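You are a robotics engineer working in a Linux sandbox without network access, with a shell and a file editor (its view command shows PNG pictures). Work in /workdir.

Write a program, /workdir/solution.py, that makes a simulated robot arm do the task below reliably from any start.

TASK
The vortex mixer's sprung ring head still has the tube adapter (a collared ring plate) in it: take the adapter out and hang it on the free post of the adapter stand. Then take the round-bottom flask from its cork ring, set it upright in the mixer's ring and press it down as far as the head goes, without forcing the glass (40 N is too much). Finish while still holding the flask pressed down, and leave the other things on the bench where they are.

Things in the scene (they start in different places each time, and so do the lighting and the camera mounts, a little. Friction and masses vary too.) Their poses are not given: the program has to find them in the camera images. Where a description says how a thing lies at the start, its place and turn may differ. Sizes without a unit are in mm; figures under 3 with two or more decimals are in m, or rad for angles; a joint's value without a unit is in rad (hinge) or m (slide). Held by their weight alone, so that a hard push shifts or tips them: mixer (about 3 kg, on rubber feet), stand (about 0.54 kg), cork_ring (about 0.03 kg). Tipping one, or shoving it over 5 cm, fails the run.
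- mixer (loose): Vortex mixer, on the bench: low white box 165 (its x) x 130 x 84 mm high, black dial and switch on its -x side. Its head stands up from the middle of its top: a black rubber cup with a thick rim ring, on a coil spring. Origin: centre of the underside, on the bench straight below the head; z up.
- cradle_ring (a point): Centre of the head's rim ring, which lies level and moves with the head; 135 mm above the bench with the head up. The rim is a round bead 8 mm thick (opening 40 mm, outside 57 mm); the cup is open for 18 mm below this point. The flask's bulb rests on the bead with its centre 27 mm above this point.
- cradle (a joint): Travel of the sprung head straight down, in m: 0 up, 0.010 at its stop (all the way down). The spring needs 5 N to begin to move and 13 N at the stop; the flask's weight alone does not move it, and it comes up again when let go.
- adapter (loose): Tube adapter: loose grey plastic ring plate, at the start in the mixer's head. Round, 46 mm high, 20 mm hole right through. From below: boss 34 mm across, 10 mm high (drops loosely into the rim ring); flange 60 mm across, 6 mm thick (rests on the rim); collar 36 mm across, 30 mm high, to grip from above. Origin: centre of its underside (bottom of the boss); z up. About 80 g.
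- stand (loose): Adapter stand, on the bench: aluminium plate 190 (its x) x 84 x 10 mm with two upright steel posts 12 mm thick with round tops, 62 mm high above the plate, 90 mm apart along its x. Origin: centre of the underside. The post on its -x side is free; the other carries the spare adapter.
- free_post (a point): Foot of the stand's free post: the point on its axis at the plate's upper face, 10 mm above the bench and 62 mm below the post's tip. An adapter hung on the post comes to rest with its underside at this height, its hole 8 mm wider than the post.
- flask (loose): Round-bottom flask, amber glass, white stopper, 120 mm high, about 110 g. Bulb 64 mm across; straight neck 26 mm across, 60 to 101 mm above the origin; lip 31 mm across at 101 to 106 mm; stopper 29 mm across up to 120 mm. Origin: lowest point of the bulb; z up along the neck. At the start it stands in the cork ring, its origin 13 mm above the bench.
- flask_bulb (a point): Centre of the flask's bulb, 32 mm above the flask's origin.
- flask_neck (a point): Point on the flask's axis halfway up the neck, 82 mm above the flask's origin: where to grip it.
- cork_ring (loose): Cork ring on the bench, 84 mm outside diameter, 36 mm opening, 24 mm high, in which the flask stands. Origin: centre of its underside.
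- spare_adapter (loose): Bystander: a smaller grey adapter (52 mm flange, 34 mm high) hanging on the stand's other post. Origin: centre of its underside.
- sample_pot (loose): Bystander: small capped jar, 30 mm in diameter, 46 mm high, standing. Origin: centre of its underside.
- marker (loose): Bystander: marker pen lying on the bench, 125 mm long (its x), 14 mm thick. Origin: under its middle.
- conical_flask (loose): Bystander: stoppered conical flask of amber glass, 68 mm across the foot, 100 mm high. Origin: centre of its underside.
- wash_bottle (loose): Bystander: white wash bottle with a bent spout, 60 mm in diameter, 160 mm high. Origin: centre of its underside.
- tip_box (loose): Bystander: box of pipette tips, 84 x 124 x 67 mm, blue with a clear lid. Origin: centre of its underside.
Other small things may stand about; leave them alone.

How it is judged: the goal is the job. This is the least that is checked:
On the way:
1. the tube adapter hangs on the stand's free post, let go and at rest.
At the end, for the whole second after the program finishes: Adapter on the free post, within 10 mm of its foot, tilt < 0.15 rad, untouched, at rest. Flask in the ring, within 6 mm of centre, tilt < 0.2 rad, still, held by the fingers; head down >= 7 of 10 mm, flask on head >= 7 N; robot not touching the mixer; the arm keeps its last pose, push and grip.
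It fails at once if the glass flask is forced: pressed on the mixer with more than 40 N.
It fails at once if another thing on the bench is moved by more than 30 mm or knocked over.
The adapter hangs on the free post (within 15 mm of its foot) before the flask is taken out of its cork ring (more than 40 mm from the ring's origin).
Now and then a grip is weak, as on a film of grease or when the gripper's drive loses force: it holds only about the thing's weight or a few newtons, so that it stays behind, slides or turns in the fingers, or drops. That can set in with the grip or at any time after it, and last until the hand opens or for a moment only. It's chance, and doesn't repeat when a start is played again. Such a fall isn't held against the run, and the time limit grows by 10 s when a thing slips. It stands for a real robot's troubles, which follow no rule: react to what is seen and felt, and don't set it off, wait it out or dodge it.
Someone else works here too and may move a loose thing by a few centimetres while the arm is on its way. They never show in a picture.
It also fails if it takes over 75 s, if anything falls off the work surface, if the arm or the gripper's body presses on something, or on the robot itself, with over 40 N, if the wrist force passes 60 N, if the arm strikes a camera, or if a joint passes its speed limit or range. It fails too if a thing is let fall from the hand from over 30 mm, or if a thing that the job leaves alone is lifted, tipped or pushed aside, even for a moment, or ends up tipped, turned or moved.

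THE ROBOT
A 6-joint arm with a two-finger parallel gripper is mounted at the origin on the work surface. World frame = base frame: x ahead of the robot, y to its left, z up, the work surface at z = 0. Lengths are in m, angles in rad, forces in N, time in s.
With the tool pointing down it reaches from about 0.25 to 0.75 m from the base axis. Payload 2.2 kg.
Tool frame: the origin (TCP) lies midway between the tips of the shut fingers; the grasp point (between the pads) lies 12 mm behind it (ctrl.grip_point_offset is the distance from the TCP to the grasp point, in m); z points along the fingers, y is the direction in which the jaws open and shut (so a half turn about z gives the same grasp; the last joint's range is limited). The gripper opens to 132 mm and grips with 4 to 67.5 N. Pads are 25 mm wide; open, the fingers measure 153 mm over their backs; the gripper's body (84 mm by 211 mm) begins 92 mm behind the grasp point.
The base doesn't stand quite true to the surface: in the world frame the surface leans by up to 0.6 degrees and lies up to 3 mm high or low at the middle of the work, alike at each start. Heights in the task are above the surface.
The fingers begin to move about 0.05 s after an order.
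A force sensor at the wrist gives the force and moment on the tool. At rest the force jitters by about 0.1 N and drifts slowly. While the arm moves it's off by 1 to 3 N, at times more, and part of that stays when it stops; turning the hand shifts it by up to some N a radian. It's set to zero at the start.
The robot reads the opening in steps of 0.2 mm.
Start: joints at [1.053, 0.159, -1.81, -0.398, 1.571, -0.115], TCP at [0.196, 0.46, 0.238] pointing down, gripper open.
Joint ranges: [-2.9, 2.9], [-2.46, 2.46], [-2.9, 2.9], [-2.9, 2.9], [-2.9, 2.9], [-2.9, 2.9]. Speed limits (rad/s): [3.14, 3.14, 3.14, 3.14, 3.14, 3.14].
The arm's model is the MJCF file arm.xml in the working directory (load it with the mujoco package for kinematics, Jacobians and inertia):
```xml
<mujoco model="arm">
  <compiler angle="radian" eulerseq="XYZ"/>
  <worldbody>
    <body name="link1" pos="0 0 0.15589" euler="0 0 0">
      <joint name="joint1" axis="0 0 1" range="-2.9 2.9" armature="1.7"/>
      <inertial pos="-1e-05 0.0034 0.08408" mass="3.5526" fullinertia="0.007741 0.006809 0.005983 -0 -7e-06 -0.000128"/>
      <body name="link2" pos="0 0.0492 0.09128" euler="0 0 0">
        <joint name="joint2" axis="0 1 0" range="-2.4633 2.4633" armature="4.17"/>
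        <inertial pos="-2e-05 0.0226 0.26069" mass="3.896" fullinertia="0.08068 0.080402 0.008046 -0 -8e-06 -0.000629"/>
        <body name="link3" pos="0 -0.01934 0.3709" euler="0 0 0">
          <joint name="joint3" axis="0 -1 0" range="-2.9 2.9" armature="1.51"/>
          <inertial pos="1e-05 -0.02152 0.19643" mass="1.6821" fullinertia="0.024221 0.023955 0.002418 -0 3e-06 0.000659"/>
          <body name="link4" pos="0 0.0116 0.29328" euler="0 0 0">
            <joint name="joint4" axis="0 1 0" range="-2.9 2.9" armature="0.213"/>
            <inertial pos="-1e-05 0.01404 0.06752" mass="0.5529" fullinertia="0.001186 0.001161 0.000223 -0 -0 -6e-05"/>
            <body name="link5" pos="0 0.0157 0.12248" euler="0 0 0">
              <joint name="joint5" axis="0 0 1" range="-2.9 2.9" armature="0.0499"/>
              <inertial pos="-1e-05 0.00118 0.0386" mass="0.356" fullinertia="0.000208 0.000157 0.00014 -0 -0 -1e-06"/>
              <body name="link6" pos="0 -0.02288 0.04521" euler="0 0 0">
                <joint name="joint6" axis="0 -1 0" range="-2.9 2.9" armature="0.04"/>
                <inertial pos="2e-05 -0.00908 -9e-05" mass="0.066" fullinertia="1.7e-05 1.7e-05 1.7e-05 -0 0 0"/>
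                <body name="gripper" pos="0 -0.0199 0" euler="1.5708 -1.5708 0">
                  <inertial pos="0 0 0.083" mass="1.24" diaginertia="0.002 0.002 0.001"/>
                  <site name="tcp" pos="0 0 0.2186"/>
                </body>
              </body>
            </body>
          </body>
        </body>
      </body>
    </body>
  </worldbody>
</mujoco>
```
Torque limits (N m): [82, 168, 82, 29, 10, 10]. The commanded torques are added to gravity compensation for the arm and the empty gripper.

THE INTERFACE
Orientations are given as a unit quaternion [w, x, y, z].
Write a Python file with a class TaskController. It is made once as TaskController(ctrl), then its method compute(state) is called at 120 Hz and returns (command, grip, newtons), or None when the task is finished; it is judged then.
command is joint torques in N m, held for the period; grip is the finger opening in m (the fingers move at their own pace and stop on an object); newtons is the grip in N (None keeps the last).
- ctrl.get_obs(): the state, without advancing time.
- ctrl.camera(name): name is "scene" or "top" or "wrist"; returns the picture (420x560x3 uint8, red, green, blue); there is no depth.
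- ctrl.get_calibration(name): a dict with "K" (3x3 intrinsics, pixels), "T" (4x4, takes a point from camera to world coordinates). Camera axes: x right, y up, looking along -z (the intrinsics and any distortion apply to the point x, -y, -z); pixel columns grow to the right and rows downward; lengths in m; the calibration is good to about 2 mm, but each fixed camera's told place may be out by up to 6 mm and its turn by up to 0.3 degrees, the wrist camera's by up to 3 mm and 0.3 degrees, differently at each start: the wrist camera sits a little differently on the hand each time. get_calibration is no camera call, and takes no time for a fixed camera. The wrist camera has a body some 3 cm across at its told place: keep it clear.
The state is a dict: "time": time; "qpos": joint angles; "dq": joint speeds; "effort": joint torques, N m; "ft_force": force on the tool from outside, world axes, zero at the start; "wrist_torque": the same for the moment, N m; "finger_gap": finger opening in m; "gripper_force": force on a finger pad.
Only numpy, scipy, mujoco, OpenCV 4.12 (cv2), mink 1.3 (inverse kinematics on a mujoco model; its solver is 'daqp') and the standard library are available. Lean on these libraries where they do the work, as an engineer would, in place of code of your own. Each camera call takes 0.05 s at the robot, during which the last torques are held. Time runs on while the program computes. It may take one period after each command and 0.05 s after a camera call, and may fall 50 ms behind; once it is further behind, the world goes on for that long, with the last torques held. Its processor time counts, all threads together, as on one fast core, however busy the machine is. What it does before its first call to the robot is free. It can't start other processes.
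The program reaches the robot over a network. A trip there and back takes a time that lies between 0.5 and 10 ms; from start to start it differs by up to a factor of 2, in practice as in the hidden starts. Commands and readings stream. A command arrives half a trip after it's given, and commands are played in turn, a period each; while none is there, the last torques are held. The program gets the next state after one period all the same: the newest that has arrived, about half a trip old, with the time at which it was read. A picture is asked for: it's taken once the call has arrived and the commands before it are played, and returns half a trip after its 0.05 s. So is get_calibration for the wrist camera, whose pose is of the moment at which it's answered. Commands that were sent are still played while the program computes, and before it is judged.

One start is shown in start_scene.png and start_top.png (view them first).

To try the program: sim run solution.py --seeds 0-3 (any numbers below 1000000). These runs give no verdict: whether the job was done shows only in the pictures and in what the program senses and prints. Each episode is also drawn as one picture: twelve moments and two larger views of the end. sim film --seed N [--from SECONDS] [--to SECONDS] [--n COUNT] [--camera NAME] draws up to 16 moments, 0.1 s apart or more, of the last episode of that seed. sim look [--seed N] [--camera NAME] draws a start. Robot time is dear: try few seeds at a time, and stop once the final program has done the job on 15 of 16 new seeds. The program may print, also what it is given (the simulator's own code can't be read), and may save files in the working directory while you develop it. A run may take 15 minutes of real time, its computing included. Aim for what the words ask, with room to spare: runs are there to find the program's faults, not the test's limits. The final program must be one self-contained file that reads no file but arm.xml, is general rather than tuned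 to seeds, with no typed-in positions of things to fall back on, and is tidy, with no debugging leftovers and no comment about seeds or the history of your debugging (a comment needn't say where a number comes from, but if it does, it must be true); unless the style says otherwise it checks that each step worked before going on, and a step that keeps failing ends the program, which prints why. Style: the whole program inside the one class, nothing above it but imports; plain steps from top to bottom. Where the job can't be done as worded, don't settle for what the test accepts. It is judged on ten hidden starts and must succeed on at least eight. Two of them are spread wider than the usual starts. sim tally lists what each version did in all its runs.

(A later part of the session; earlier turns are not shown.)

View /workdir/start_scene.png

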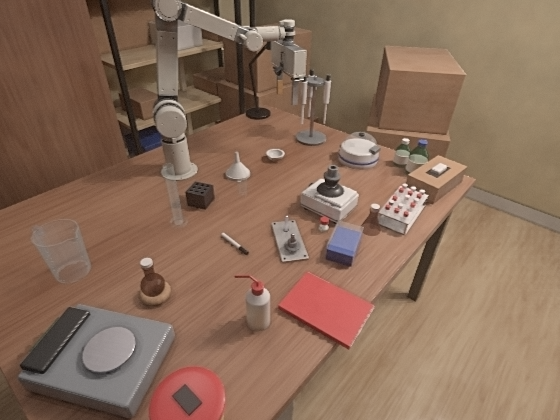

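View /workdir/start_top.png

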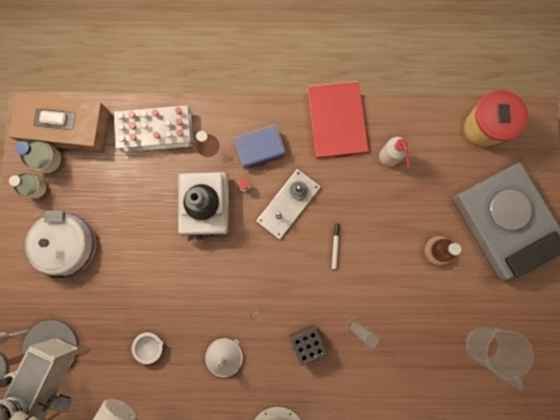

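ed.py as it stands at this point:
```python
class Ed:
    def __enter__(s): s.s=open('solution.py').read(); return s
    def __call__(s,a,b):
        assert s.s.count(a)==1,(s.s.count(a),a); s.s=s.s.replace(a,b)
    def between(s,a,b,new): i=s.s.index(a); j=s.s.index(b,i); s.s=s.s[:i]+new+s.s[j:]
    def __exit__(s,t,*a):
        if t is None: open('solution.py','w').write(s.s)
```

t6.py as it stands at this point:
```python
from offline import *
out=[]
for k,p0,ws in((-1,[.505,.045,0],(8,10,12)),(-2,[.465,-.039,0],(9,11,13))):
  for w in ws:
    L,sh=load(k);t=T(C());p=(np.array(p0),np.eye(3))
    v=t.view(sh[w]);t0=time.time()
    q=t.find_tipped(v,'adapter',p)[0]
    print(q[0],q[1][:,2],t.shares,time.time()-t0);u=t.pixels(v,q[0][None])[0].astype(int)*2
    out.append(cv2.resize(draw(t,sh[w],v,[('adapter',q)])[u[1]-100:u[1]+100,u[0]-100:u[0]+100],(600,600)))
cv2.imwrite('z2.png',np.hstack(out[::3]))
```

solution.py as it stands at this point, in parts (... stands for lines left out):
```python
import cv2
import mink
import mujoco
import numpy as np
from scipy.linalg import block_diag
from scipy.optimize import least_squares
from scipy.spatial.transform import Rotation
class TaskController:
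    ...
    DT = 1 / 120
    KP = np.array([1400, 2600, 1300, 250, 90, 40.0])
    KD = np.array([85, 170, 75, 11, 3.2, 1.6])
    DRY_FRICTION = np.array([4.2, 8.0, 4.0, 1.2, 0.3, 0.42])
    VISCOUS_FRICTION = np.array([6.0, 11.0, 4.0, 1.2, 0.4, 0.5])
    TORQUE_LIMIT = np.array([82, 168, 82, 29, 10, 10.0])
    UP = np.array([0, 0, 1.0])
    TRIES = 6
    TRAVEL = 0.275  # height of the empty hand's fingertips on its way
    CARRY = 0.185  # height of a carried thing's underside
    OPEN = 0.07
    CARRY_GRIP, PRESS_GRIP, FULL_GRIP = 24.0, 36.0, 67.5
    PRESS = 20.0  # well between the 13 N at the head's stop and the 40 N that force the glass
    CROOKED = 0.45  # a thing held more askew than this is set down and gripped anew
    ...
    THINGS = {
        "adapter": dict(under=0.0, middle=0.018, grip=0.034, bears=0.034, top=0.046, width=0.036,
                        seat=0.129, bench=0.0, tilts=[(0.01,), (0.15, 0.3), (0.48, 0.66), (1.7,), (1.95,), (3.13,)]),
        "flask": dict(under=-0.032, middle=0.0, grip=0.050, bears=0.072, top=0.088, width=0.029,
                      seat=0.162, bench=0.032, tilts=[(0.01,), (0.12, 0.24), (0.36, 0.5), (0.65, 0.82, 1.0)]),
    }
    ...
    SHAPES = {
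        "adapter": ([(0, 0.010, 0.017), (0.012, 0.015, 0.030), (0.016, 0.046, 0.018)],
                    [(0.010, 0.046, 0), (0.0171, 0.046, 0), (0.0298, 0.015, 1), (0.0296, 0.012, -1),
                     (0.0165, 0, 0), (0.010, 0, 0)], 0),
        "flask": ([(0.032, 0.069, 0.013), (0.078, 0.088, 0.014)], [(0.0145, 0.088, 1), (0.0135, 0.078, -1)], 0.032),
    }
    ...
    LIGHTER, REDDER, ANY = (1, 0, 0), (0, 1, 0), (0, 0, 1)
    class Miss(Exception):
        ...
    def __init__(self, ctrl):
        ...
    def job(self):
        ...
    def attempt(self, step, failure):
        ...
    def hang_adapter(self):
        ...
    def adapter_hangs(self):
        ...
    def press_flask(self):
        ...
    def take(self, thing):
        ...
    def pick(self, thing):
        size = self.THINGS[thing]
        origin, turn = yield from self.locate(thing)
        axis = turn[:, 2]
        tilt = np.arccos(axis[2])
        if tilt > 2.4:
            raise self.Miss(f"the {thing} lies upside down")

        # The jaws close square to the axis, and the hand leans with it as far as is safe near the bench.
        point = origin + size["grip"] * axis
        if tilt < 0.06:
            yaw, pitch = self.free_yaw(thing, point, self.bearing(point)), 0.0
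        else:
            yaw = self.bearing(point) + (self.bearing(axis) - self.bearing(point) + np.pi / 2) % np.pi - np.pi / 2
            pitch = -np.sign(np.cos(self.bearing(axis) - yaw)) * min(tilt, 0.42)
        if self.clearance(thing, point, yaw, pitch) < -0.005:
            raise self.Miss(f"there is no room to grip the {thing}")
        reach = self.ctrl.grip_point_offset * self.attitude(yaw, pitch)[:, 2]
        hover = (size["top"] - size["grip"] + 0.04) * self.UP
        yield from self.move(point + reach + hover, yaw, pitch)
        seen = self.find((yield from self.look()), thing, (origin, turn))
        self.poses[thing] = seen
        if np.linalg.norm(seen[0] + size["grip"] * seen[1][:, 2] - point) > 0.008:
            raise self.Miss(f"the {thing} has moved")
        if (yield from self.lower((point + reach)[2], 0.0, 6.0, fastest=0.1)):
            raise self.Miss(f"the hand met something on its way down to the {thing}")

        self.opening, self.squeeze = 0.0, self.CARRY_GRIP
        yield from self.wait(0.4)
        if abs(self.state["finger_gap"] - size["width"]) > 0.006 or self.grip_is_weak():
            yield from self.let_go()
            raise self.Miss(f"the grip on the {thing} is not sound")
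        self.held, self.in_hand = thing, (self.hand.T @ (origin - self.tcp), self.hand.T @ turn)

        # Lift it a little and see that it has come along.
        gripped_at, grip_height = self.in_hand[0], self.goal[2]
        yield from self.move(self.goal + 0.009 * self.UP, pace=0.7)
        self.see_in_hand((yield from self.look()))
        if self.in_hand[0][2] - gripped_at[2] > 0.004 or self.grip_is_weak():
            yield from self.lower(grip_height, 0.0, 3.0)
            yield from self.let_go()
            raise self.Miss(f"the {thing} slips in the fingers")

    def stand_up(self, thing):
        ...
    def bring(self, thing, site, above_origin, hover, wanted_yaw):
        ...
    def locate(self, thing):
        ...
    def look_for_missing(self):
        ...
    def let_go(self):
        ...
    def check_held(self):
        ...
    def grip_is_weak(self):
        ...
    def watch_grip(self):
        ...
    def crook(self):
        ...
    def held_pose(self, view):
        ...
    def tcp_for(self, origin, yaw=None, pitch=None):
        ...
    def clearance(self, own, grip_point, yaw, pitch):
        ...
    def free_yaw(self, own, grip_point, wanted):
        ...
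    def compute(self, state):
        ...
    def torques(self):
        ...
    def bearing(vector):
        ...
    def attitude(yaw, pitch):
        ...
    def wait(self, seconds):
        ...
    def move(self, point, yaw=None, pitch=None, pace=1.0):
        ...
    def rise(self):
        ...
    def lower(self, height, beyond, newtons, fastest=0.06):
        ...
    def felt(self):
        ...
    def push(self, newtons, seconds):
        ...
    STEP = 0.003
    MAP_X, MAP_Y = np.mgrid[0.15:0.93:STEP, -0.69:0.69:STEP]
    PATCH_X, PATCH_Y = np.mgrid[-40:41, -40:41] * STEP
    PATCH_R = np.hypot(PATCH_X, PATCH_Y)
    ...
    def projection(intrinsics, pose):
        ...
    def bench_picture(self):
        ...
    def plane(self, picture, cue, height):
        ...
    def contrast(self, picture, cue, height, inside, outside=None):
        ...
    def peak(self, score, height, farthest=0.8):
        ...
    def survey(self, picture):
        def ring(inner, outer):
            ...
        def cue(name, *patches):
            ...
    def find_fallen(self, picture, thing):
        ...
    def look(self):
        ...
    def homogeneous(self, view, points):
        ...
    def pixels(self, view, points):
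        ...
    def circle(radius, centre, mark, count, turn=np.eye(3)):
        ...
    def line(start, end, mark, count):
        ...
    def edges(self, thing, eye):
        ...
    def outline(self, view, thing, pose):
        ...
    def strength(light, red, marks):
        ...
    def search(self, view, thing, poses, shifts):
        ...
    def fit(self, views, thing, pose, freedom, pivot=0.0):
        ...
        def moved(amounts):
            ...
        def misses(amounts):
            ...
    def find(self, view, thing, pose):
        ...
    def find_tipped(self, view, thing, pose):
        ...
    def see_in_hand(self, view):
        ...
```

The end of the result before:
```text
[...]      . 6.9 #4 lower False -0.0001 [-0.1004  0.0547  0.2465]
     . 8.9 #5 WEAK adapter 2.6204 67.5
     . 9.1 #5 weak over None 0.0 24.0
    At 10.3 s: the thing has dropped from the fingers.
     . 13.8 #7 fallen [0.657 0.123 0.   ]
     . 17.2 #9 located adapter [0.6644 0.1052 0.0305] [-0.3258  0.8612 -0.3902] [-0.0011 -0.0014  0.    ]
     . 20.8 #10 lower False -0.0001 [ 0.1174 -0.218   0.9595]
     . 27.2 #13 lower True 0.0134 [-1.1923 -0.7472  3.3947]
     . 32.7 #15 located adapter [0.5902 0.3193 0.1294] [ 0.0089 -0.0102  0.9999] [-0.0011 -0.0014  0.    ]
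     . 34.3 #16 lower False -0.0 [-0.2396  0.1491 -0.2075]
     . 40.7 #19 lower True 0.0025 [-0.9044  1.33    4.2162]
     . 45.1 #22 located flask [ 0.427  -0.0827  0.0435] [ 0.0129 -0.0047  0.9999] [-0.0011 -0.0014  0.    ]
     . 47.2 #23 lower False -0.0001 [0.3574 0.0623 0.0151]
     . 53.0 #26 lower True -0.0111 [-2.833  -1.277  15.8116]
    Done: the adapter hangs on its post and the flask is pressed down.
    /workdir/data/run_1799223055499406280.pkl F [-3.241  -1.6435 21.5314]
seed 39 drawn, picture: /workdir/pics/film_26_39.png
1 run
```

```bash
cd /workdir; sed -i 's/self.lower(grip_height, 0.0, 3.0)/self.lower(grip_height, 0.0, 4.0)/' solution.py; sed -n 1,430p solution.py; awk 'length>120{print FILENAME": "NR": "length}' solution.py; wc -l solution.py
```

```bash
cd /workdir; sed -n '430,$p' solution.py
```

```text
import cv2
import mink
import mujoco
import numpy as np
from scipy.linalg import block_diag
from scipy.optimize import least_squares
from scipy.spatial.transform import Rotation


class TaskController:
    """Hangs the tube adapter on the stand's free post, then presses the flask into the mixer's ring.

    The steps are generators that yield once per control period. A pose is (origin, rotation matrix).
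    The origins used here: adapter and mixer, centre of the underside; flask, centre of the bulb;
    stand, foot of the free post.
    """

    DT = 1 / 120
    KP = np.array([1400, 2600, 1300, 250, 90, 40.0])
    KD = np.array([85, 170, 75, 11, 3.2, 1.6])
    DRY_FRICTION = np.array([4.2, 8.0, 4.0, 1.2, 0.3, 0.42])
    VISCOUS_FRICTION = np.array([6.0, 11.0, 4.0, 1.2, 0.4, 0.5])
    TORQUE_LIMIT = np.array([82, 168, 82, 29, 10, 10.0])

    UP = np.array([0, 0, 1.0])
    TRIES = 6
    TRAVEL = 0.275  # height of the empty hand's fingertips on its way
    CARRY = 0.185  # height of a carried thing's underside
    OPEN = 0.07
    CARRY_GRIP, PRESS_GRIP, FULL_GRIP = 24.0, 36.0, 67.5
    PRESS = 20.0  # well between the 13 N at the head's stop and the 40 N that force the glass
    CROOKED = 0.45  # a thing held more askew than this is set down and gripped anew

    # Along each thing's axis, from its origin: its underside, its middle, where to grip, where the pads bear, its top.
    # Then its width at the grip, its origin's height in the mixer's ring and on the bench,
    # and the groups of tilts at which it can come to rest (the flask rights itself unless a ring holds it).
    THINGS = {
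        "adapter": dict(under=0.0, middle=0.018, grip=0.034, bears=0.034, top=0.046, width=0.036,
                        seat=0.129, bench=0.0, tilts=[(0.01,), (0.15, 0.3), (0.48, 0.66), (1.7,), (1.95,), (3.13,)]),
        "flask": dict(under=-0.032, middle=0.0, grip=0.050, bears=0.072, top=0.088, width=0.029,
                      seat=0.162, bench=0.032, tilts=[(0.01,), (0.12, 0.24), (0.36, 0.5), (0.65, 0.82, 1.0)]),
    }
    # Their shapes: cylinders (from, to, radius), rims (radius, height, facing) and the bulb's radius.
    # A rim of a face that looks up (1) or down (-1) counts only where it is part of the silhouette.
    SHAPES = {
        "adapter": ([(0, 0.010, 0.017), (0.012, 0.015, 0.030), (0.016, 0.046, 0.018)],
                    [(0.010, 0.046, 0), (0.0171, 0.046, 0), (0.0298, 0.015, 1), (0.0296, 0.012, -1),
                     (0.0165, 0, 0), (0.010, 0, 0)], 0),
        "flask": ([(0.032, 0.069, 0.013), (0.078, 0.088, 0.014)], [(0.0145, 0.088, 1), (0.0135, 0.078, -1)], 0.032),
    }
    # What marks an edge, going outwards: it gets lighter, it gets redder, or it changes in any way.
    LIGHTER, REDDER, ANY = (1, 0, 0), (0, 1, 0), (0, 0, 1)

    class Miss(Exception):
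        """A step did not work."""

    def __init__(self, ctrl):
        self.ctrl = ctrl
        self.model = mujoco.MjModel.from_xml_path("arm.xml")
        self.model.joint("joint3").range[1] = -0.3  # the elbow stays up
        self.model.joint("joint5").range[0] = 0.25  # the wrist does not flip
        self.data = mujoco.MjData(self.model)
        self.ik = mink.Configuration(self.model)
        self.ik_task = mink.FrameTask("tcp", "site", position_cost=1.0, orientation_cost=0.3)
        self.ik_limits = [mink.ConfigurationLimit(self.model),
                          mink.VelocityLimit(self.model, {f"joint{i}": 2.4 for i in range(1, 7)})]
        self.goal, self.yaw, self.pitch = None, 0.0, 0.0
        self.speed, self.integral = np.zeros(6), np.zeros(6)
        self.force, self.force_zero = np.zeros(3), np.zeros(3)
        self.opening, self.squeeze, self.drive = self.OPEN, self.CARRY_GRIP, self.CARRY_GRIP
        self.held, self.in_hand = None, None
        self.poses, self.missing = {}, set()
        self.mount_error, self.calibrated = np.zeros(3), False
        self.steps = self.job()

    # ------------------------------------------------------------------ The job

    def job(self):
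        self.mount = self.hand.T @ (self.ctrl.get_calibration("wrist")["T"][:3, 3] - self.tcp)
        self.park = np.r_[0.95 * self.tcp[:2], self.TRAVEL + 0.02]
        self.first_picture = yield from self.bench_picture()
        self.poses = self.survey(self.first_picture)
        yield from self.attempt(self.hang_adapter, "the adapter could not be hung on the post")
        yield from self.attempt(self.press_flask, "the flask could not be pressed down")
        print("Done: the adapter hangs on its post and the flask is pressed down.")

    def attempt(self, step, failure):
        """Run a step, starting it over from wherever things now are when part of it fails."""
        for _ in range(self.TRIES):
            try:
                yield from self.look_for_missing()
                return (yield from step())
            except self.Miss as why:
                print(f"At {self.state['time']:.1f} s: {why}.")
        raise self.Miss(f"{failure} in {self.TRIES} tries")

    def hang_adapter(self):
        at_post = not self.held and np.linalg.norm(self.poses["adapter"][0] - self.poses["stand"][0]) < 0.025
        if at_post:
            yield from self.rise()
            yield from self.move(np.r_[self.poses["stand"][0][:2], self.TRAVEL], self.bearing(self.poses["stand"][0]), 0.0)
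            if (yield from self.adapter_hangs()):
                return
        yield from self.take("adapter")
        foot = yield from self.bring("adapter", "stand", 0.0, 0.08, self.bearing(self.poses["stand"][1][:, 0]))
        bottom = self.tcp_for(foot)[2]
        yield from self.lower(bottom, 0.004, 4.0)
        if self.held and self.tcp[2] > bottom + 0.015:
            raise self.Miss("the adapter did not go down the post")
        self.poses["adapter"] = (foot, np.eye(3))
        yield from self.let_go()
        if not (yield from self.adapter_hangs()):
            self.missing.add("adapter")
            raise self.Miss("the adapter does not hang on the post")
        self.missing.discard("adapter")

    def adapter_hangs(self):
        yield from self.move(np.r_[self.goal[:2], 0.11], pitch=0.0)
        view = yield from self.look()
        self.poses["stand"] = self.find(view, "stand", self.poses["stand"])
        foot = self.poses["stand"][0]
        (origin, turn), share = self.fit([view], "adapter", (foot, np.eye(3)), np.diag([0.003, 0.003, 0, 0.1, 0.1, 0]), 0.03)
        return share > 0.42 and np.linalg.norm(origin - foot) < 0.008 and np.arccos(turn[2, 2]) < 0.14

    def press_flask(self):
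        yield from self.take("flask")
        in_ring = self.THINGS["flask"]["seat"]
        seat = yield from self.bring("flask", "mixer", in_ring, 0.018, self.bearing(self.poses["mixer"][0]))
        self.squeeze = self.PRESS_GRIP
        why = "the flask slid in the fingers before the head was down"
        if (yield from self.lower(self.tcp_for(seat)[2], 0.016, 15.5)):
            yield from self.push(self.PRESS, 0.6)
            height = self.tcp[2]
            view = yield from self.look()
            self.see_in_hand(view)
            bulb, turn = self.held_pose(view)
            bulb = bulb - self.find(view, "mixer", self.poses["mixer"])[0]
            yield from self.push(self.PRESS, 0.15)
            if not 16 < self.felt() < 30 or abs(self.tcp[2] - height) > 0.001 or self.grip_is_weak():
                why = "the grip does not hold the push"
            elif np.hypot(*bulb[:2]) > 0.005 or bulb[2] > in_ring - 0.004:
                why = "the flask is not down in the middle of the ring"
            elif np.arccos(turn[2, 2]) > 0.12:
                why = "the flask is not upright"
            else:
                return
        while self.felt() > 2.5 and self.goal[2] < self.tcp_for(seat)[2] + 0.005:
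            self.goal = self.goal + 0.02 * self.DT * self.UP
            yield
        self.poses["flask"] = (seat, np.eye(3))
        yield from self.let_go()
        raise self.Miss(why)

    def take(self, thing):
        """Get the thing into the hand, nearly in line with the fingers."""
        if not self.held:
            yield from self.pick(thing)
        if abs(self.crook()) > self.CROOKED:
            yield from self.stand_up(thing)
            yield from self.pick(thing)

    def pick(self, thing):
        size = self.THINGS[thing]
        origin, turn = yield from self.locate(thing)
        axis = turn[:, 2]
        tilt = np.arccos(axis[2])
        if tilt > 2.4:
            raise self.Miss(f"the {thing} lies upside down")

        # The jaws close square to the axis, and the hand leans with it as far as is safe near the bench.
        point = origin + size["grip"] * axis
        if tilt < 0.06:
            yaw, pitch = self.free_yaw(thing, point, self.bearing(point)), 0.0
        else:
            yaw = self.bearing(point) + (self.bearing(axis) - self.bearing(point) + np.pi / 2) % np.pi - np.pi / 2
            pitch = -np.sign(np.cos(self.bearing(axis) - yaw)) * min(tilt, 0.42)
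        if self.clearance(thing, point, yaw, pitch) < -0.005:
            raise self.Miss(f"there is no room to grip the {thing}")
        reach = self.ctrl.grip_point_offset * self.attitude(yaw, pitch)[:, 2]
        hover = (size["top"] - size["grip"] + 0.04) * self.UP
        yield from self.move(point + reach + hover, yaw, pitch)
        seen = self.find((yield from self.look()), thing, (origin, turn))
        self.poses[thing] = seen
        if np.linalg.norm(seen[0] + size["grip"] * seen[1][:, 2] - point) > 0.008:
            raise self.Miss(f"the {thing} has moved")
        if (yield from self.lower((point + reach)[2], 0.0, 6.0, fastest=0.1)):
            raise self.Miss(f"the hand met something on its way down to the {thing}")

        self.opening, self.squeeze = 0.0, self.CARRY_GRIP
        yield from self.wait(0.4)
        if abs(self.state["finger_gap"] - size["width"]) > 0.006 or self.grip_is_weak():
            yield from self.let_go()
            raise self.Miss(f"the grip on the {thing} is not sound")
        self.held, self.in_hand = thing, (self.hand.T @ (origin - self.tcp), self.hand.T @ turn)

        # Lift it a little and see that it has come along.
        gripped_at, grip_height = self.in_hand[0], self.goal[2]
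        yield from self.move(self.goal + 0.009 * self.UP, pace=0.7)
        self.see_in_hand((yield from self.look()))
        if self.in_hand[0][2] - gripped_at[2] > 0.004 or self.grip_is_weak():
            yield from self.lower(grip_height, 0.0, 4.0)
            yield from self.let_go()
            raise self.Miss(f"the {thing} slips in the fingers")

    def stand_up(self, thing):
        """Set a crookedly held thing into the mixer's ring, as upright as the wrist allows."""
        # The hand leans sideways, where the wrist has the most range, with the camera away from the forearm.
        outwards = self.bearing(self.poses["mixer"][0])
        yaw = outwards + np.copysign(1.15 if self.crook() > 0 else 1.57, self.yaw - self.bearing(self.goal))
        seat = yield from self.bring(thing, "mixer", self.THINGS[thing]["seat"], 0.05, yaw)
        yield from self.lower(self.tcp_for(seat)[2], 0.003, 3.0)
        self.poses[thing] = (seat, np.eye(3))
        yield from self.let_go()

    def bring(self, thing, site, above_origin, hover, wanted_yaw):
        """Carry the held thing to its seat on the site and line it up over it. Returns the seat."""
        yield from self.rise()
        seat = self.poses[site][0] + above_origin * self.UP
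        for looks in range(4):
            yaw = self.free_yaw(thing, seat + self.THINGS[thing]["grip"] * self.UP, wanted_yaw)
            aim = self.tcp_for(seat + hover * self.UP, yaw, 0.0)
            yield from self.move(aim if looks else np.r_[aim[:2], max(self.goal[2], aim[2])], yaw, 0.0)
            view = yield from self.look()
            self.see_in_hand(view)
            self.poses[site] = self.find(view, site, self.poses[site])
            before, seat = seat, self.poses[site][0] + above_origin * self.UP
            if looks and np.linalg.norm((seat - before)[:2]) < 0.004:
                pitch = np.clip(self.crook(), -1.05, 1.05) if abs(self.crook()) > 0.05 else 0.0
                yield from self.move(self.tcp_for(seat + hover * self.UP, yaw, pitch), yaw, pitch)
                self.check_held()
                return seat
        raise self.Miss(f"the {site} keeps moving")

    def locate(self, thing):
        """The thing's pose from wrist views on different sides. The first call also calibrates the camera's mount."""
        yield from self.rise()
        size, sightings = self.THINGS[thing], []
        if not 0.27 < np.hypot(*self.poses[thing][0][:2]) < 0.79:
            raise self.Miss(f"the {thing} is out of reach")
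        for swing in (0.0, None) if self.calibrated else (0.7, -0.7, None):
            origin, turn = self.poses[thing]
            point = origin + size["grip"] * turn[:, 2]
            yaw = self.bearing(point) + (swing or 0.0)
            if swing is None:
                station = np.r_[point[:2], max(0.21, origin[2] + size["top"] + 0.03)]
            else:
                station = np.r_[(point - self.attitude(yaw, 0.0) @ self.mount)[:2], self.TRAVEL]
            yield from self.move(station, yaw, 0.0)
            view = yield from self.look()
            origin, turn = self.poses[thing] = self.find(view, thing, (origin, turn))
            sightings.append((view, origin + size["grip"] * turn[:, 2]))

        # Least squares for the point nearest to all lines of sight, and for the camera's sideways offset.
        rows, values = [], []
        for view, point in sightings:
            ray = (point - view["eye"]) / np.linalg.norm(point - view["eye"])
            across = np.eye(3) - np.outer(ray, ray)
            rows.append(np.c_[across, -across @ view["hand"][:, :2]][:, :3 if self.calibrated else 5])
            values.append(across @ point)
        x, misfit = np.linalg.lstsq(np.vstack(rows), np.concatenate(values), rcond=None)[:2]
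        if np.sqrt(misfit.sum()) > 0.003 or abs(x[2] - point[2]) > 0.03 or np.linalg.norm(x[3:]) > 0.008:
            raise self.Miss(f"the {thing} moved between the views")
        self.mount_error[:len(x) - 3] += x[3:]
        self.calibrated = True
        freedom = np.diag([0.01, 0.01, 0.01, 0.1, 0.1, 0])
        self.poses[thing], _ = self.fit([view for view, _ in sightings], thing, (origin + x[:3] - point, turn), freedom)
        above_mixer = self.poses[thing][0] - self.poses["mixer"][0]
        if thing == "adapter" and np.hypot(*above_mixer[:2]) < 0.06 and abs(above_mixer[2] - size["seat"]) < 0.008:
            self.poses["mixer"] = (self.poses[thing][0] - size["seat"] * self.UP, np.eye(3))
        return self.poses[thing]

    def look_for_missing(self):
        """Find again, with the top camera, what was dropped or is no longer in its place."""
        if self.missing:
            yield from self.rise()
            picture = yield from self.bench_picture()
            found = self.survey(picture)
            for thing in self.missing:
                self.poses[thing] = self.find_fallen(picture, thing) if thing in self.THINGS else found[thing]
            self.missing.clear()

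    # ------------------------------------------------------------------ The hand

    def let_go(self):
        self.held, self.opening = None, self.OPEN
        yield from self.wait(0.3)

    def check_held(self):
        if not self.held:
            raise self.Miss("the thing has dropped from the fingers")

    def grip_is_weak(self):
        return self.state["gripper_force"] < 0.8 * self.CARRY_GRIP

    def watch_grip(self):
        """Notice a drop, and squeeze as hard as can be while the pads feel too little."""
        if self.held and self.state["finger_gap"] < 0.65 * self.THINGS[self.held]["width"]:
            self.missing.add(self.held)
            self.held, self.opening = None, self.OPEN
        if not self.held:
            self.drive = self.squeeze
        elif self.grip_is_weak():
            self.drive = self.FULL_GRIP
        else:
            self.drive = max(self.drive + 0.05 * min(self.squeeze - self.state["gripper_force"], 0), self.squeeze)

    def crook(self):
        """How far the held thing is turned about the jaws' axis; the hand's pitch that sets it upright."""
        axis = self.in_hand[1][:, 2]
        return np.arctan2(axis[0], -axis[2])

    def held_pose(self, view):
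        return view["tcp"] + view["hand"] @ self.in_hand[0], view["hand"] @ self.in_hand[1]

    def tcp_for(self, origin, yaw=None, pitch=None):
        """Where the TCP is when the held thing's origin is at the given point."""
        return origin - self.attitude(*((self.yaw, self.pitch) if yaw is None else (yaw, pitch))) @ self.in_hand[0]

    def clearance(self, own, grip_point, yaw, pitch):
        """Distance of the open fingers and the gripper's body from the tall neighbours, taken as balls."""
        at = {name: pose[0] for name, pose in self.poses.items()}
        balls = [(at["mixer"] + 0.115 * self.UP, 0.035), (at["bottle"] + 0.125 * self.UP, 0.05)]
        balls += [(at["mixer"] + [0.05 * np.cos(a), 0.05 * np.sin(a), 0.066], 0.02) for a in np.arange(12) * np.pi / 6]
        if own != "flask":
            balls.append((at["flask"] + 0.075 * self.poses["flask"][1][:, 2], 0.02))
        centres = (np.array([centre for centre, _ in balls]) - grip_point) @ self.attitude(yaw, pitch)
        finger = self.OPEN / 2 + 0.005
        boxes = [((0, side * finger, -0.04), (0.0125, 0.005, 0.052)) for side in (-1, 1)]
        boxes.append(((0, 0, -0.142), (0.042, 0.106, 0.05)))
        gaps = [np.linalg.norm(np.maximum(abs(centres - middle) - half, 0), axis=1) for middle, half in boxes]
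        return np.min(np.array(gaps) - [radius for _, radius in balls])

    def free_yaw(self, own, grip_point, wanted):
        """The yaw nearest to the wanted one that leaves the hand room."""
        return max(self.bearing(grip_point) + np.linspace(-1.57, 1.57, 21),
                   key=lambda yaw: min(self.clearance(own, grip_point, yaw, 0.0), 0.025) + 0.01 * np.cos(yaw - wanted))

    # ------------------------------------------------------------------ Motion

    def compute(self, state):
        self.state = state
        self.data.qpos[:] = state["qpos"]
        mujoco.mj_forward(self.model, self.data)
        self.tcp, self.hand = self.data.site_xpos[0].copy(), self.data.site_xmat[0].reshape(3, 3).copy()
        self.force += 0.25 * (state["ft_force"] - self.force)
        if self.goal is None:
            self.goal, self.yaw = self.tcp, self.bearing(self.hand[:, 0])
            self.ik.update(state["qpos"])
        self.watch_grip()
        try:
            next(self.steps)
        except StopIteration:
            return None
        except self.Miss as why:
            print(f"Giving up: {why}.")
            return None
        return self.torques(), self.opening, float(self.drive)

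    def torques(self):
        """Joint servo on the goal pose, with inertia and friction fed forward and a leaky integral."""
        error = self.ik.q - self.speed * self.DT - self.state["qpos"]
        attitude = mink.SO3.from_matrix(self.attitude(self.yaw, self.pitch))
        self.ik_task.set_target(mink.SE3.from_rotation_and_translation(attitude, self.goal))
        speed = mink.solve_ik(self.ik, [self.ik_task], self.DT, "daqp", 1e-4, limits=self.ik_limits)
        self.ik.integrate_inplace(speed, self.DT)
        torque = np.zeros(6)
        mujoco.mj_mulM(self.model, self.data, torque, np.clip((speed - self.speed) / self.DT, -8, 8))
        self.integral += (4 * self.KP * error - 2.5 * self.integral) * self.DT
        torque += self.KP * error + self.KD * (self.speed - self.state["dq"]) + self.integral
        torque += self.DRY_FRICTION * np.tanh((speed + 8 * error) / 0.02) + self.VISCOUS_FRICTION * speed
        self.speed = speed
        return np.clip(torque, -self.TORQUE_LIMIT, self.TORQUE_LIMIT)

    @staticmethod
    def bearing(vector):
        return np.arctan2(vector[1], vector[0])

    @staticmethod
    def attitude(yaw, pitch):
        """The tool pointing down, its camera side towards yaw, then pitched about the jaws' axis."""
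        return Rotation.from_euler("ZXY", [yaw, np.pi, pitch]).as_matrix()

    def wait(self, seconds):
        for _ in range(round(seconds / self.DT)):
            yield

    def move(self, point, yaw=None, pitch=None, pace=1.0):
        """Minimum-jerk move, swinging round the base."""
        start = np.r_[np.hypot(*self.goal[:2]), self.bearing(self.goal), self.goal[2], self.yaw, self.pitch]
        span = np.r_[np.hypot(*point[:2]), self.bearing(point), point[2],
                     self.yaw if yaw is None else yaw, self.pitch if pitch is None else pitch] - start
        length = np.linalg.norm(span[:3] * [1, start[0] + max(span[0], 0), 1.2])
        angle = max(abs(span[1]), abs(span[3] - span[1]) + 1.6 * abs(span[4]))
        seconds = max(2.6 * length, np.sqrt(4 * length), 1.05 * angle, np.sqrt(0.7 * angle), 0.1) / pace
        for u in np.linspace(0, 1, round(seconds / self.DT) + 1)[1:]:
            radius, around, height, self.yaw, self.pitch = start + span * u**3 * (10 - 15 * u + 6 * u * u)
            self.goal = np.array([radius * np.cos(around), radius * np.sin(around), height])
            yield
        if np.linalg.norm(self.tcp - self.goal) > 0.015:
            raise self.Miss("the hand did not get to its goal")

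    def rise(self):
        """Go straight up, clear of everything on the bench, and level the hand."""
        height = self.TRAVEL
        if self.held:
            height = self.tcp_for((self.CARRY - self.THINGS[self.held]["under"]) * self.UP)[2]
        if self.goal[2] < height:
            yield from self.move(np.r_[self.goal[:2], height])
        if self.pitch:
            yield from self.move(self.goal, pitch=0.0)

    def lower(self, height, beyond, newtons, fastest=0.06):
        """Go down to the height, and slowly on beyond it. True if the force was met before the end."""
        yield from self.wait(0.1)
        self.force_zero, held, speed = self.force.copy(), self.held, 0.0
        while min(self.tcp[2], self.goal[2] + 0.006) > height - beyond and self.held == held:
            if self.felt() > newtons:
                return True
            speed = min(speed + 0.3 * self.DT, np.clip(5 * (self.goal[2] - height), 0.015, fastest))
            self.goal = self.goal - speed * self.DT * self.UP
            yield
        return False

    def felt(self):
        """The upward force that has come on since the hand began to go down."""
        return self.force[2] - self.force_zero[2]

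    def push(self, newtons, seconds):
        for _ in range(round(seconds / self.DT)):
            self.goal = self.goal + np.clip(0.001 * (self.felt() - newtons), -0.006, 0.02) * self.DT * self.UP
solution.py: 101: 123
solution.py: 122: 125
solution.py: 589: 125
solution.py: 658: 124
solution.py: 694: 125
solution.py: 695: 123
solution.py: 696: 124
712 solution.py
```

```text
            self.goal = self.goal + np.clip(0.001 * (self.felt() - newtons), -0.006, 0.02) * self.DT * self.UP
            yield

    # ------------------------------------------------------------------ The top camera: where things are, roughly

    STEP = 0.003
    MAP_X, MAP_Y = np.mgrid[0.15:0.93:STEP, -0.69:0.69:STEP]
    PATCH_X, PATCH_Y = np.mgrid[-40:41, -40:41] * STEP
    PATCH_R = np.hypot(PATCH_X, PATCH_Y)

    @staticmethod
    def projection(intrinsics, pose):
        return intrinsics @ np.diag([1, -1, -1]) @ np.linalg.inv(pose)[:3]

    def bench_picture(self):
        """Clear the top camera's view and take its picture, as colour cues relative to the wood of the bench."""
        yield from self.move(self.park, self.bearing(self.park), 0.0)
        yield from self.wait(0.15)
        image, calibration = self.ctrl.camera("top"), self.ctrl.get_calibration("top")
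        picture = {"projection": self.projection(calibration["K"], calibration["T"])}
        log = np.log(cv2.GaussianBlur(image.astype(np.float32), (0, 0), 0.6) + 8)
        red, light = log[..., 0] - log[..., 1], log.mean(2)
        red /= np.median(self.plane(picture, red, 0))
        light -= np.median(self.plane(picture, light, 0))
        grey = np.clip((0.75 - red) / 0.35, 0, 1)
        return dict(picture, red=red, light=light, grey=grey, white=grey * np.clip(light / 0.2 + 0.5, 0, 1),
                    amber=np.clip((red - 1) / 0.4, 0, 1) * np.clip(-light / 0.3, 0, 1))

    def plane(self, picture, cue, height):
        """The cue as a map of the level plane at this height."""
        to_world = [[0, self.STEP, self.MAP_X[0, 0]], [self.STEP, 0, self.MAP_Y[0, 0]], [0, 0, height], [0, 0, 1]]
        return cv2.warpPerspective(cue, picture["projection"] @ to_world, self.MAP_X.shape[::-1],
                                   flags=cv2.INTER_LINEAR | cv2.WARP_INVERSE_MAP, borderMode=cv2.BORDER_REPLICATE)

    def contrast(self, picture, cue, height, inside, outside=None):
        """Map of the cue's mean in one patch, less its mean in another."""
        kernel = inside / inside.sum() - (0 if outside is None else outside / outside.sum())
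        return cv2.filter2D(self.plane(picture, cue, height), -1, kernel.astype(np.float32))

    def peak(self, score, height, farthest=0.8):
        radius = np.hypot(self.MAP_X, self.MAP_Y)
        cell = np.unravel_index(np.where((radius > 0.25) & (radius < farthest), score, -9).argmax(), score.shape)
        return np.array([self.MAP_X[cell], self.MAP_Y[cell], height]), cell

    def survey(self, picture):
        def ring(inner, outer):
            return (self.PATCH_R >= inner) & (self.PATCH_R < outer)

        def cue(name, *patches):
            return self.contrast(picture, picture[name], *patches)

        # Mixer: a black disc on a colourless, lighter top.
        dark_disc = cue("light", 0.09, ring(0.05, 0.06), ring(0, 0.04)).clip(0, 1)
        mixer, _ = self.peak(dark_disc * cue("grey", 0.084, ring(0.05, 0.06)), 0)

        # Stand: a colourless rectangle; the spare adapter darkens its +x end.
        yaws, scores = np.radians(np.arange(-90, 90, 9)), []
        for c, s in zip(np.cos(yaws), np.sin(yaws)):
            beyond = np.maximum(abs(self.PATCH_X * c + self.PATCH_Y * s) - 0.095,
                                abs(self.PATCH_Y * c - self.PATCH_X * s) - 0.042)
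            scores.append(cue("grey", 0.01, beyond < 0, (beyond > 0) & (beyond < 0.015)))
        plate, cell = self.peak(np.max(scores, 0), 0.01)
        turn = Rotation.from_rotvec(self.UP * yaws[np.argmax([score[cell] for score in scores])]).as_matrix()
        light, to_spare = cue("light", 0.02, ring(0, 0.024)), np.round(0.045 * turn[:2, 0] / self.STEP).astype(int)
        backwards = light[tuple(cell - to_spare)] < light[tuple(cell + to_spare)]
        if "stand" in self.poses:  # by now both posts may carry an adapter
            backwards = turn[:, 0] @ self.poses["stand"][1][:, 0] < 0
        if backwards:
            turn = turn * [-1, -1, 1]

        # Flask: a white stopper over an amber bulb, in a light ring of cork, which the conical flask lacks.
        cork = self.contrast(picture, np.minimum(picture["light"], 0.3) * (1 - picture["grey"]), 0.018,
                             ring(0.034, 0.041), ring(0.043, 0.049))
        stopper = cue("white", 0.133, ring(0, 0.012), ring(0.018, 0.026)).clip(0, 1)
        flask, _ = self.peak(stopper * cue("amber", 0.045, ring(0, 0.03)) * (cork + 0.05).clip(0, 1), 0.045)

        # Wash bottle, the tallest neighbour: a red cap over a white body.
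        cap = self.contrast(picture, (picture["red"] - 1.5).clip(0, 1), 0.15, ring(0, 0.012))
        bottle, _ = self.peak(cap * cue("white", 0.08, ring(0, 0.025), ring(0.045, 0.06)).clip(0, 1), 0, 0.9)

        upright = np.eye(3)
        return {"mixer": (mixer, upright), "adapter": (mixer + self.THINGS["adapter"]["seat"] * self.UP, upright),
                "stand": (plate - 0.045 * turn[:, 0], turn), "flask": (flask, upright), "bottle": (bottle, upright)}

    def find_fallen(self, picture, thing):
        """Where the thing's colour has newly appeared since the start; failing that, where it last stood."""
        size, first = self.THINGS[thing], self.first_picture
        change = abs(picture["red"] - first["red"]) + abs(picture["light"] - first["light"])
        if thing == "flask":
            colour = picture["amber"]
        else:
            colour = picture["grey"] * np.clip((0.75 - abs(picture["light"] + 0.2)) / 0.25, 0, 1)
        new = np.clip(change / 0.3 - 0.4, 0, 1) * colour
        score = self.contrast(picture, new, 0.025, self.PATCH_R < 0.028)
        origin, cell = self.peak(score, size["bench"])
        if score[cell] < 0.3:
            return self.poses[thing]
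        on_mixer, _ = self.peak(self.contrast(picture, new, 0.13, self.PATCH_R < 0.028), 0)
        from_head = np.linalg.norm((on_mixer - self.poses["mixer"][0])[:2])
        if from_head < 0.07:
            origin = on_mixer + self.UP * (size["seat"] if from_head < 0.025 else 0.09 + size["bench"])
        return origin, np.eye(3)

    # ------------------------------------------------------------------ The wrist camera: poses from edges

    def look(self):
        yield from self.wait(0.12)
        image, calibration = self.ctrl.camera("wrist").astype(np.float32), self.ctrl.get_calibration("wrist")
        yield
        light = image.mean(2)
        red = 2 * (image[..., 0] - image[..., 2]) / (image[..., 0] + image[..., 2] + 20)
        cues = np.dstack([light / np.median(light[::4, ::4]), red])
        soft = cv2.GaussianBlur(cues, (0, 0), 1.8)
        return {"cues": cv2.GaussianBlur(cues, (0, 0), 0.8),
                "projection": self.projection(calibration["K"], calibration["T"]),
                "slopes": np.dstack([cv2.Sobel(soft, -1, 1, 0), cv2.Sobel(soft, -1, 0, 1)]) / 8,
                "eye": calibration["T"][:3, 3], "tcp": self.tcp, "hand": self.hand}

    def homogeneous(self, view, points):
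        return (points - view["hand"] @ self.mount_error) @ view["projection"][:, :3].T + view["projection"][:, 3]

    def pixels(self, view, points):
        image = self.homogeneous(view, points)
        return image[:, :2] / image[:, 2:]

    @staticmethod
    def circle(radius, centre, mark, count, turn=np.eye(3)):
        """Edge points, as rows of position, direction along the edge, and mark."""
        angles = np.arange(count) * 2 * np.pi / count
        c, s = np.cos(angles)[:, None], np.sin(angles)[:, None]
        return np.c_[centre + radius * (c * turn[:, 0] + s * turn[:, 1]), c * turn[:, 1] - s * turn[:, 0],
                     np.tile(mark, (count, 1))]

    @staticmethod
    def line(start, end, mark, count):
        along = np.subtract(end, start)
        return np.c_[start + np.outer((np.arange(count) + 0.5) / max(count, 1), along),
                     np.tile(np.r_[along / np.linalg.norm(along), mark], (count, 1))]

    def edges(self, thing, eye):
        """The edges of a thing that show from the eye, both in the thing's own frame."""
        if thing == "mixer":
            return self.circle(0.048, (0, 0, 0.088), self.LIGHTER, 64)  # foot of the black head
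        if thing == "stand":
            corners = [(-0.05, -0.042, 0), (0.14, -0.042, 0), (0.14, 0.042, 0), (-0.05, 0.042, 0)]
            sides = [self.line(corners[i - 1], corners[i], self.REDDER, (14, 24)[i % 2]) for i in range(4)]
            screws = [self.circle(0.0035, (x, y, 0), self.LIGHTER, 6) for x in (-0.04, 0.13) for y in (-0.032, 0.032)]
            return np.vstack(sides + screws)
        cylinders, rims, bulb = self.SHAPES[thing]
        parts = []
        for radius, z, facing in rims:
            rim = self.circle(radius, (0, 0, z), self.ANY, round(24 + 700 * radius))
            wall_shows, face_shows = rim[:, :2] @ eye[:2] > radius**2, facing * (eye[2] - z) > 0
            parts.append(rim[wall_shows != face_shows] if facing else rim)
        distance, off_axis = np.linalg.norm(eye), np.hypot(*eye[:2])
        for low, high, radius in cylinders:
            for side in (-1, 1) if off_axis > 0.1 else ():
                angle = self.bearing(eye) + side * np.arccos(radius / off_axis)
                x, y = radius * np.cos(angle), radius * np.sin(angle)
                parts.append(self.line((x, y, low), (x, y, high), self.ANY, int((high - low) * off_axis / distance / 0.003)))
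        if bulb:
            facing = Rotation.from_euler("ZY", [self.bearing(eye), np.arccos(eye[2] / distance)]).as_matrix()
            parts.append(self.circle(bulb * np.sqrt(1 - (bulb / distance) ** 2), eye * (bulb / distance) ** 2,
                                     self.ANY, 44, facing))
        edges = np.vstack(parts)
        probes = edges[:, :3] + np.geomspace(0.004, 0.1, 16)[:, None, None] * (eye - edges[:, :3]) / distance
        radii = np.hypot(probes[..., 0], probes[..., 1])
        hidden = np.linalg.norm(probes, axis=2) < bulb - 0.0005
        for low, high, radius in cylinders:
            hidden |= (probes[..., 2] > low) & (probes[..., 2] < high) & (radii < radius - 0.001)
        end_on = abs(edges[:, 3:6] @ eye) > 0.85 * distance
        return edges[~hidden.any(0) & ~end_on]

    def outline(self, view, thing, pose):
        """The visible edges at this pose: world points, their pixels, outward normals in the picture, and marks."""
        origin, turn = pose
        edges = self.edges(thing, turn.T @ (view["eye"] - origin))
        points = edges[:, :3] @ turn.T + origin
        at = self.pixels(view, points)
        along = self.pixels(view, points + 1e-4 * edges[:, 3:6] @ turn.T) - at
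        return points, at, along[:, ::-1] * [-1, 1] / np.linalg.norm(along, axis=1, keepdims=True), edges[:, 6:]

    @staticmethod
    def strength(light, red, marks):
        return light * marks[:, 0] + red * marks[:, 1] + (abs(light) + abs(red)) * marks[:, 2]

    def search(self, view, thing, poses, shifts):
        """Each pose at the shift that lays its outline best on the picture's edges, best first."""
        ranked, image_shifts = [], (view["projection"][:, :3] @ shifts.T).astype(np.float32)
        for origin, turn in poses:
            points, _, normals, marks = self.outline(view, thing, (origin, turn))
            normals, marks = normals.astype(np.float32), marks.astype(np.float32)
            u, v, w = self.homogeneous(view, points).T.astype(np.float32)[:, None] + image_shifts[:, :, None]
            slopes = cv2.remap(view["slopes"], u / w, v / w, cv2.INTER_LINEAR)
            light, red = (slopes[..., i] * normals[:, 0] + slopes[..., i + 2] * normals[:, 1] for i in (0, 1))
            score = np.tanh(self.strength(light, red, marks) / 0.04).mean(1)
            ranked.append((score.max(), (origin + shifts[score.argmax()], turn)))
        return [pose for _, pose in sorted(ranked, key=lambda entry: -entry[0])]

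    def fit(self, views, thing, pose, freedom, pivot=0.0):
        """Refine a pose on the nearest edges. Returns it and the share of its outline that is matched.

        The columns of freedom are the likely motions: shifts, and turns about a pivot on the thing's axis.
        """
        freedom = freedom[:, freedom.any(0)]
        centre, x = pose[0] + pivot * pose[1][:, 2], np.zeros(freedom.shape[1])

        def moved(amounts):
            motion = freedom @ amounts
            turn = Rotation.from_rotvec(motion[3:]).as_matrix()
            return centre + motion[:3] + turn @ (pose[0] - centre), turn @ pose[1]

        def misses(amounts):
            origin, turn = moved(amounts)
            return np.concatenate([((self.pixels(view, own @ turn.T + origin) - found) * normals).sum(1)
                                   for view, own, found, normals in matches] + [amounts])

        for width in (5, 3, 2):
            matches, total, (origin, turn) = [], 0, moved(x)
            for view in views:
                points, at, normals, marks = self.outline(view, thing, (origin, turn))
                offsets = np.arange(-width - 0.5, width + 0.6, 0.25)
                samples = (at + offsets[:, None, None] * normals).astype(np.float32)
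                profile = cv2.remap(view["cues"], samples, None, cv2.INTER_CUBIC)
                strength = self.strength(*cv2.split(profile[4:] - profile[:-4]), marks)
                peak = strength.argmax(0)
                seen = (peak > 0) & (peak < len(strength) - 1) & (strength.max(0) > 0.035)
                found = at + offsets[peak + 2, None] * normals
                slopes = cv2.remap(view["slopes"], found[None].astype(np.float32), None, cv2.INTER_LINEAR).reshape(-1, 2, 2)
                seen &= np.sum(np.einsum("nac,na->nc", slopes, normals) ** 2, 1) > 0.8 * np.sum(slopes**2, (1, 2))
                matches.append((view, ((points - origin) @ turn)[seen], found[seen], normals[seen]))
                total += len(points)
            x = least_squares(misses, x, loss="soft_l1", f_scale=0.3, max_nfev=6).x
        return moved(x), np.sum(abs(misses(x)[:-len(x)]) < 1) / total

    def find(self, view, thing, pose):
        """The pose of a thing that stands within some centimetres of where it was."""
        origin, turn = pose
        shifts = np.mgrid[-24:25, -24:25, 0:1].reshape(3, -1).T * 0.003
        if thing == "stand":
            turns = Rotation.from_rotvec(np.outer(np.linspace(-0.42, 0.42, 13), self.UP)).as_matrix() @ turn
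            freedom, enough = np.diag([0.01, 0.01, 0.003, 0, 0, 0.1]), 0.5
        elif thing == "mixer":
            turns, freedom, enough = [turn], np.diag([0.01, 0.01, 0, 0, 0, 0]), 0.35
        else:
            turns, freedom, enough = [turn], np.diag([0.01, 0.01, 0, 0.1, 0.1, 0]), 0.42
        start = self.search(view, thing, [(origin, t) for t in turns], shifts)[0]
        pose, share = self.fit([view], thing, start, freedom, 0.03 * (thing in self.THINGS))
        if thing in self.THINGS and share < 0.55:
            tipped, tipped_share = self.find_tipped(view, thing, (origin, turn))
            if tipped_share > share + 0.06:
                pose, share = tipped, tipped_share
        if share < enough:
            self.missing.add(thing)
            raise self.Miss(f"the {thing} is not where it was")
        return pose

    def find_tipped(self, view, thing, pose):
        """The best fit among all the ways in which the thing can rest, and its share of matched outline."""
        size = self.THINGS[thing]
        middle = pose[0] + size["middle"] * pose[1][:, 2]
        shifts = np.mgrid[-11:12, -11:12, 0:1].reshape(3, -1).T * 0.003
        freedom, fits = np.diag([0.01, 0.01, 0.003, 0.1, 0.1, 0]), []
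        for tilts in size["tilts"]:
            leans = [(towards, tilt) for tilt in tilts for towards in np.arange(0, 2 * np.pi, 0.09 / min(np.sin(tilt), 0.7))]
            poses = [(middle - size["middle"] * turn[:, 2], turn) for turn in Rotation.from_euler("ZY", leans).as_matrix()]
            fits += [self.fit([view], thing, start, freedom, 0.03) for start in self.search(view, thing, poses, shifts)[:2]]
        return max(fits, key=lambda entry: entry[1])

    def see_in_hand(self, view):
        """Update how the held thing sits in the fingers: it may have slid down or turned about the jaws' axis."""
        self.check_held()
        hand, bears = view["hand"], self.THINGS[self.held]["bears"]
        origin, turn = self.held_pose(view)
        pivot = origin + bears * turn[:, 2]
        swings = Rotation.from_rotvec(np.outer(np.linspace(-0.6, 0.6, 21), hand[:, 1])).as_matrix()
        poses = [(pivot + swing @ (origin - pivot), swing @ turn) for swing in swings]
        starts = self.search(view, self.held, poses, np.outer(np.arange(-0.012, 0.04, 0.002), -self.UP))
        freedom = block_diag(hand * [0, 0.001, 0.01], hand * [0.02, 0.1, 0])
        same, same_share = self.fit([view], self.held, (origin, turn), freedom, bears)
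        other, other_share = self.fit([view], self.held, starts[0], freedom, bears)
        origin, turn = other if other_share > same_share + 0.08 else same
        self.in_hand = hand.T @ (origin - view["tcp"]), hand.T @ turn
```

```bash
cd /workdir; python - <<'E'
from ed import Ed
with Ed() as rep:
    rep("TRIES = 6","TRIES = 8")
    rep("size, sightings = self.THINGS[thing], []","size, sightings, axes = self.THINGS[thing], [], []")
    rep('''            point = origin + size["grip"] * turn[:, 2]
            yaw = self.bearing(point) + (swing''','''            point = origin + size["middle"] * turn[:, 2]
            yaw = self.bearing(point) + (swing''')
    rep('''            sightings.append((view, origin + size["grip"] * turn[:, 2]))
''','''            sightings.append((view, origin + size["middle"] * turn[:, 2]))
            axes.append(turn[:, 2])
''')
    rep('''        if np.sqrt(misfit.sum()) > 0.003 or abs(x[2] - point[2]) > 0.03 or np.linalg.norm(x[3:]) > 0.008:
''','''        if (np.sqrt(misfit.sum()) > 0.003 or abs(x[2] - point[2]) > 0.03 or np.linalg.norm(x[3:]) > 0.008
                or np.ptp(axes, axis=0).max() > 0.09):
''')
    rep('''        for swing in (0.0, None) if''','''        # First with the camera straight over the thing and the hand swung so far, then (None) with the fingers over it.
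        for swing in (0.0, None) if''')
    rep("np.hypot(*above_mixer[:2]) < 0.06","np.hypot(*above_mixer[:2]) < 0.08")
    rep('''        at_post = not self.held and np.linalg.norm(self.poses["adapter"][0] - self.poses["stand"][0]) < 0.025
        if at_post:
            yield from self.rise()
            yield from self.move(np.r_[self.poses["stand"][0][:2], self.TRAVEL], self.bearing(self.poses["stand"][0]), 0.0)
''','''        foot = self.poses["stand"][0]
        if not self.held and np.linalg.norm(self.poses["adapter"][0] - foot) < 0.025:  # it may have slid onto the post
            yield from self.rise()
            yield from self.move(np.r_[foot[:2], self.TRAVEL], self.bearing(foot))
''')
    rep('''        foot = self.poses["stand"][0]
        (origin, turn), share = self.fit([view], "adapter", (foot, np.eye(3)), np.diag([0.003, 0.003, 0, 0.1, 0.1, 0]), 0.03)
''','''        foot, freedom = self.poses["stand"][0], np.diag([0.003, 0.003, 0, 0.1, 0.1, 0])
        (origin, turn), share = self.fit([view], "adapter", (foot, np.eye(3)), freedom, 0.03)
''')
    rep('''                parts.append(self.line((x, y, low), (x, y, high), self.ANY, int((high - low) * off_axis / distance / 0.003)))
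''','''                count = int((high - low) * off_axis / distance / 0.003)
                parts.append(self.line((x, y, low), (x, y, high), self.ANY, count))
''')
    rep('''                slopes = cv2.remap(view["slopes"], found[None].astype(np.float32), None, cv2.INTER_LINEAR).reshape(-1, 2, 2)
                seen &= np.sum(np.einsum("nac,na->nc", slopes, normals) ** 2, 1) > 0.8 * np.sum(slopes**2, (1, 2))
''','''                slopes = cv2.remap(view["slopes"], found[None].astype(np.float32), None, cv2.INTER_LINEAR)[0]
                across = np.einsum("nac,na->nc", slopes.reshape(-1, 2, 2), normals)
                seen &= np.sum(across**2, 1) > 0.8 * np.sum(slopes**2, 1)  # the edge runs the way it should
''')
    rep.between("            leans = [(towards","        return max(fits",'''            turns = Rotation.from_euler("ZY", [(towards, tilt) for tilt in tilts
                                               for towards in np.arange(0, 2 * np.pi, 0.09 / min(np.sin(tilt), 0.7))])
            poses = [(middle - size["middle"] * turn[:, 2], turn) for turn in turns.as_matrix()]
            starts = self.search(view, thing, poses, shifts)[:2]
            fits += [self.fit([view], thing, start, freedom, 0.03) for start in starts]
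''')
    rep('''        self.mount_error, self.calibrated = np.zeros(3), False
''','''        self.mount, self.mount_error, self.calibrated = None, np.zeros(3), False
        self.park, self.first_picture = None, None
''')
    rep("    # Their shapes: cylinders (from, to, radius), rims (radius, height, facing) and the bulb's radius.","    # Their shapes as seen, with edges rounded: cylinders (from, to, radius), rims (radius, height, facing), bulb.")
E
awk 'length>120' solution.py; sed -i 's/for k,p0,ws in((-1/for k,p0,ws in((10/; s/),(-2,\[.465/),(9,[.465/' t6.py; python t6.py | cut -c1-70; sim run solution.py --seeds 200-203
```

```text
[0.5018 0.0288 0.0316] [-0.5662  0.7413 -0.3605] [0.34, 0.36, 0.4, 0.3
[0.5016 0.0286 0.0312] [-0.5577  0.744  -0.3679] [0.27, 0.37, 0.4, 0.3
[0.5018 0.0288 0.0322] [-0.5675  0.7384 -0.3643] [0.26, 0.33, 0.37, 0.
[ 0.4688 -0.0647  0.0185] [-0.2237  0.9728 -0.0604] [0.38, 0.37, 0.43,
[ 0.4704 -0.0646  0.0197] [-0.2457  0.9659 -0.0818] [0.36, 0.42, 0.42,
[ 0.47   -0.0649  0.0195] [-0.2219  0.9713 -0.086 ] [0.43, 0.37, 0.4, 
seed 200: ran (36.79 s, 0.86 s of it while the program computed)
  peaks (forces smoothed over 0.04 s; joint_speed as a share of its limit): {'wrist_N': 24.41, 'joint_speed': 0.57}
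  printed:
    At 26.7 s: the flask slid in the fingers before the head was down.
    Done: the adapter hangs on its post and the flask is pressed down.
seed 201: ran (27.23 s, 0.73 s of it while the program computed)
  peaks (forces smoothed over 0.04 s; joint_speed as a share of its limit): {'wrist_N': 21.72, 'joint_speed': 0.57}
  printed:
    Done: the adapter hangs on its post and the flask is pressed down.
seed 202: ran (27.84 s, 0.93 s of it while the program computed)
  peaks (forces smoothed over 0.04 s; joint_speed as a share of its limit): {'wrist_N': 21.75, 'joint_speed': 0.57}
  printed:
    Done: the adapter hangs on its post and the flask is pressed down.
seed 203: ran (27.03 s, 0.68 s of it while the program computed)
  peaks (forces smoothed over 0.04 s; joint_speed as a share of its limit): {'wrist_N': 20.49, 'joint_speed': 0.57}
  printed:
    Done: the adapter hangs on its post and the flask is pressed down.
seed 200 drawn, picture: /workdir/pics/film_30_200.png
seed 201 drawn, picture: /workdir/pics/film_30_201.png
seed 202 drawn, picture: /workdir/pics/film_30_202.png
seed 203 drawn, picture: /workdir/pics/film_30_203.png
4 run
```

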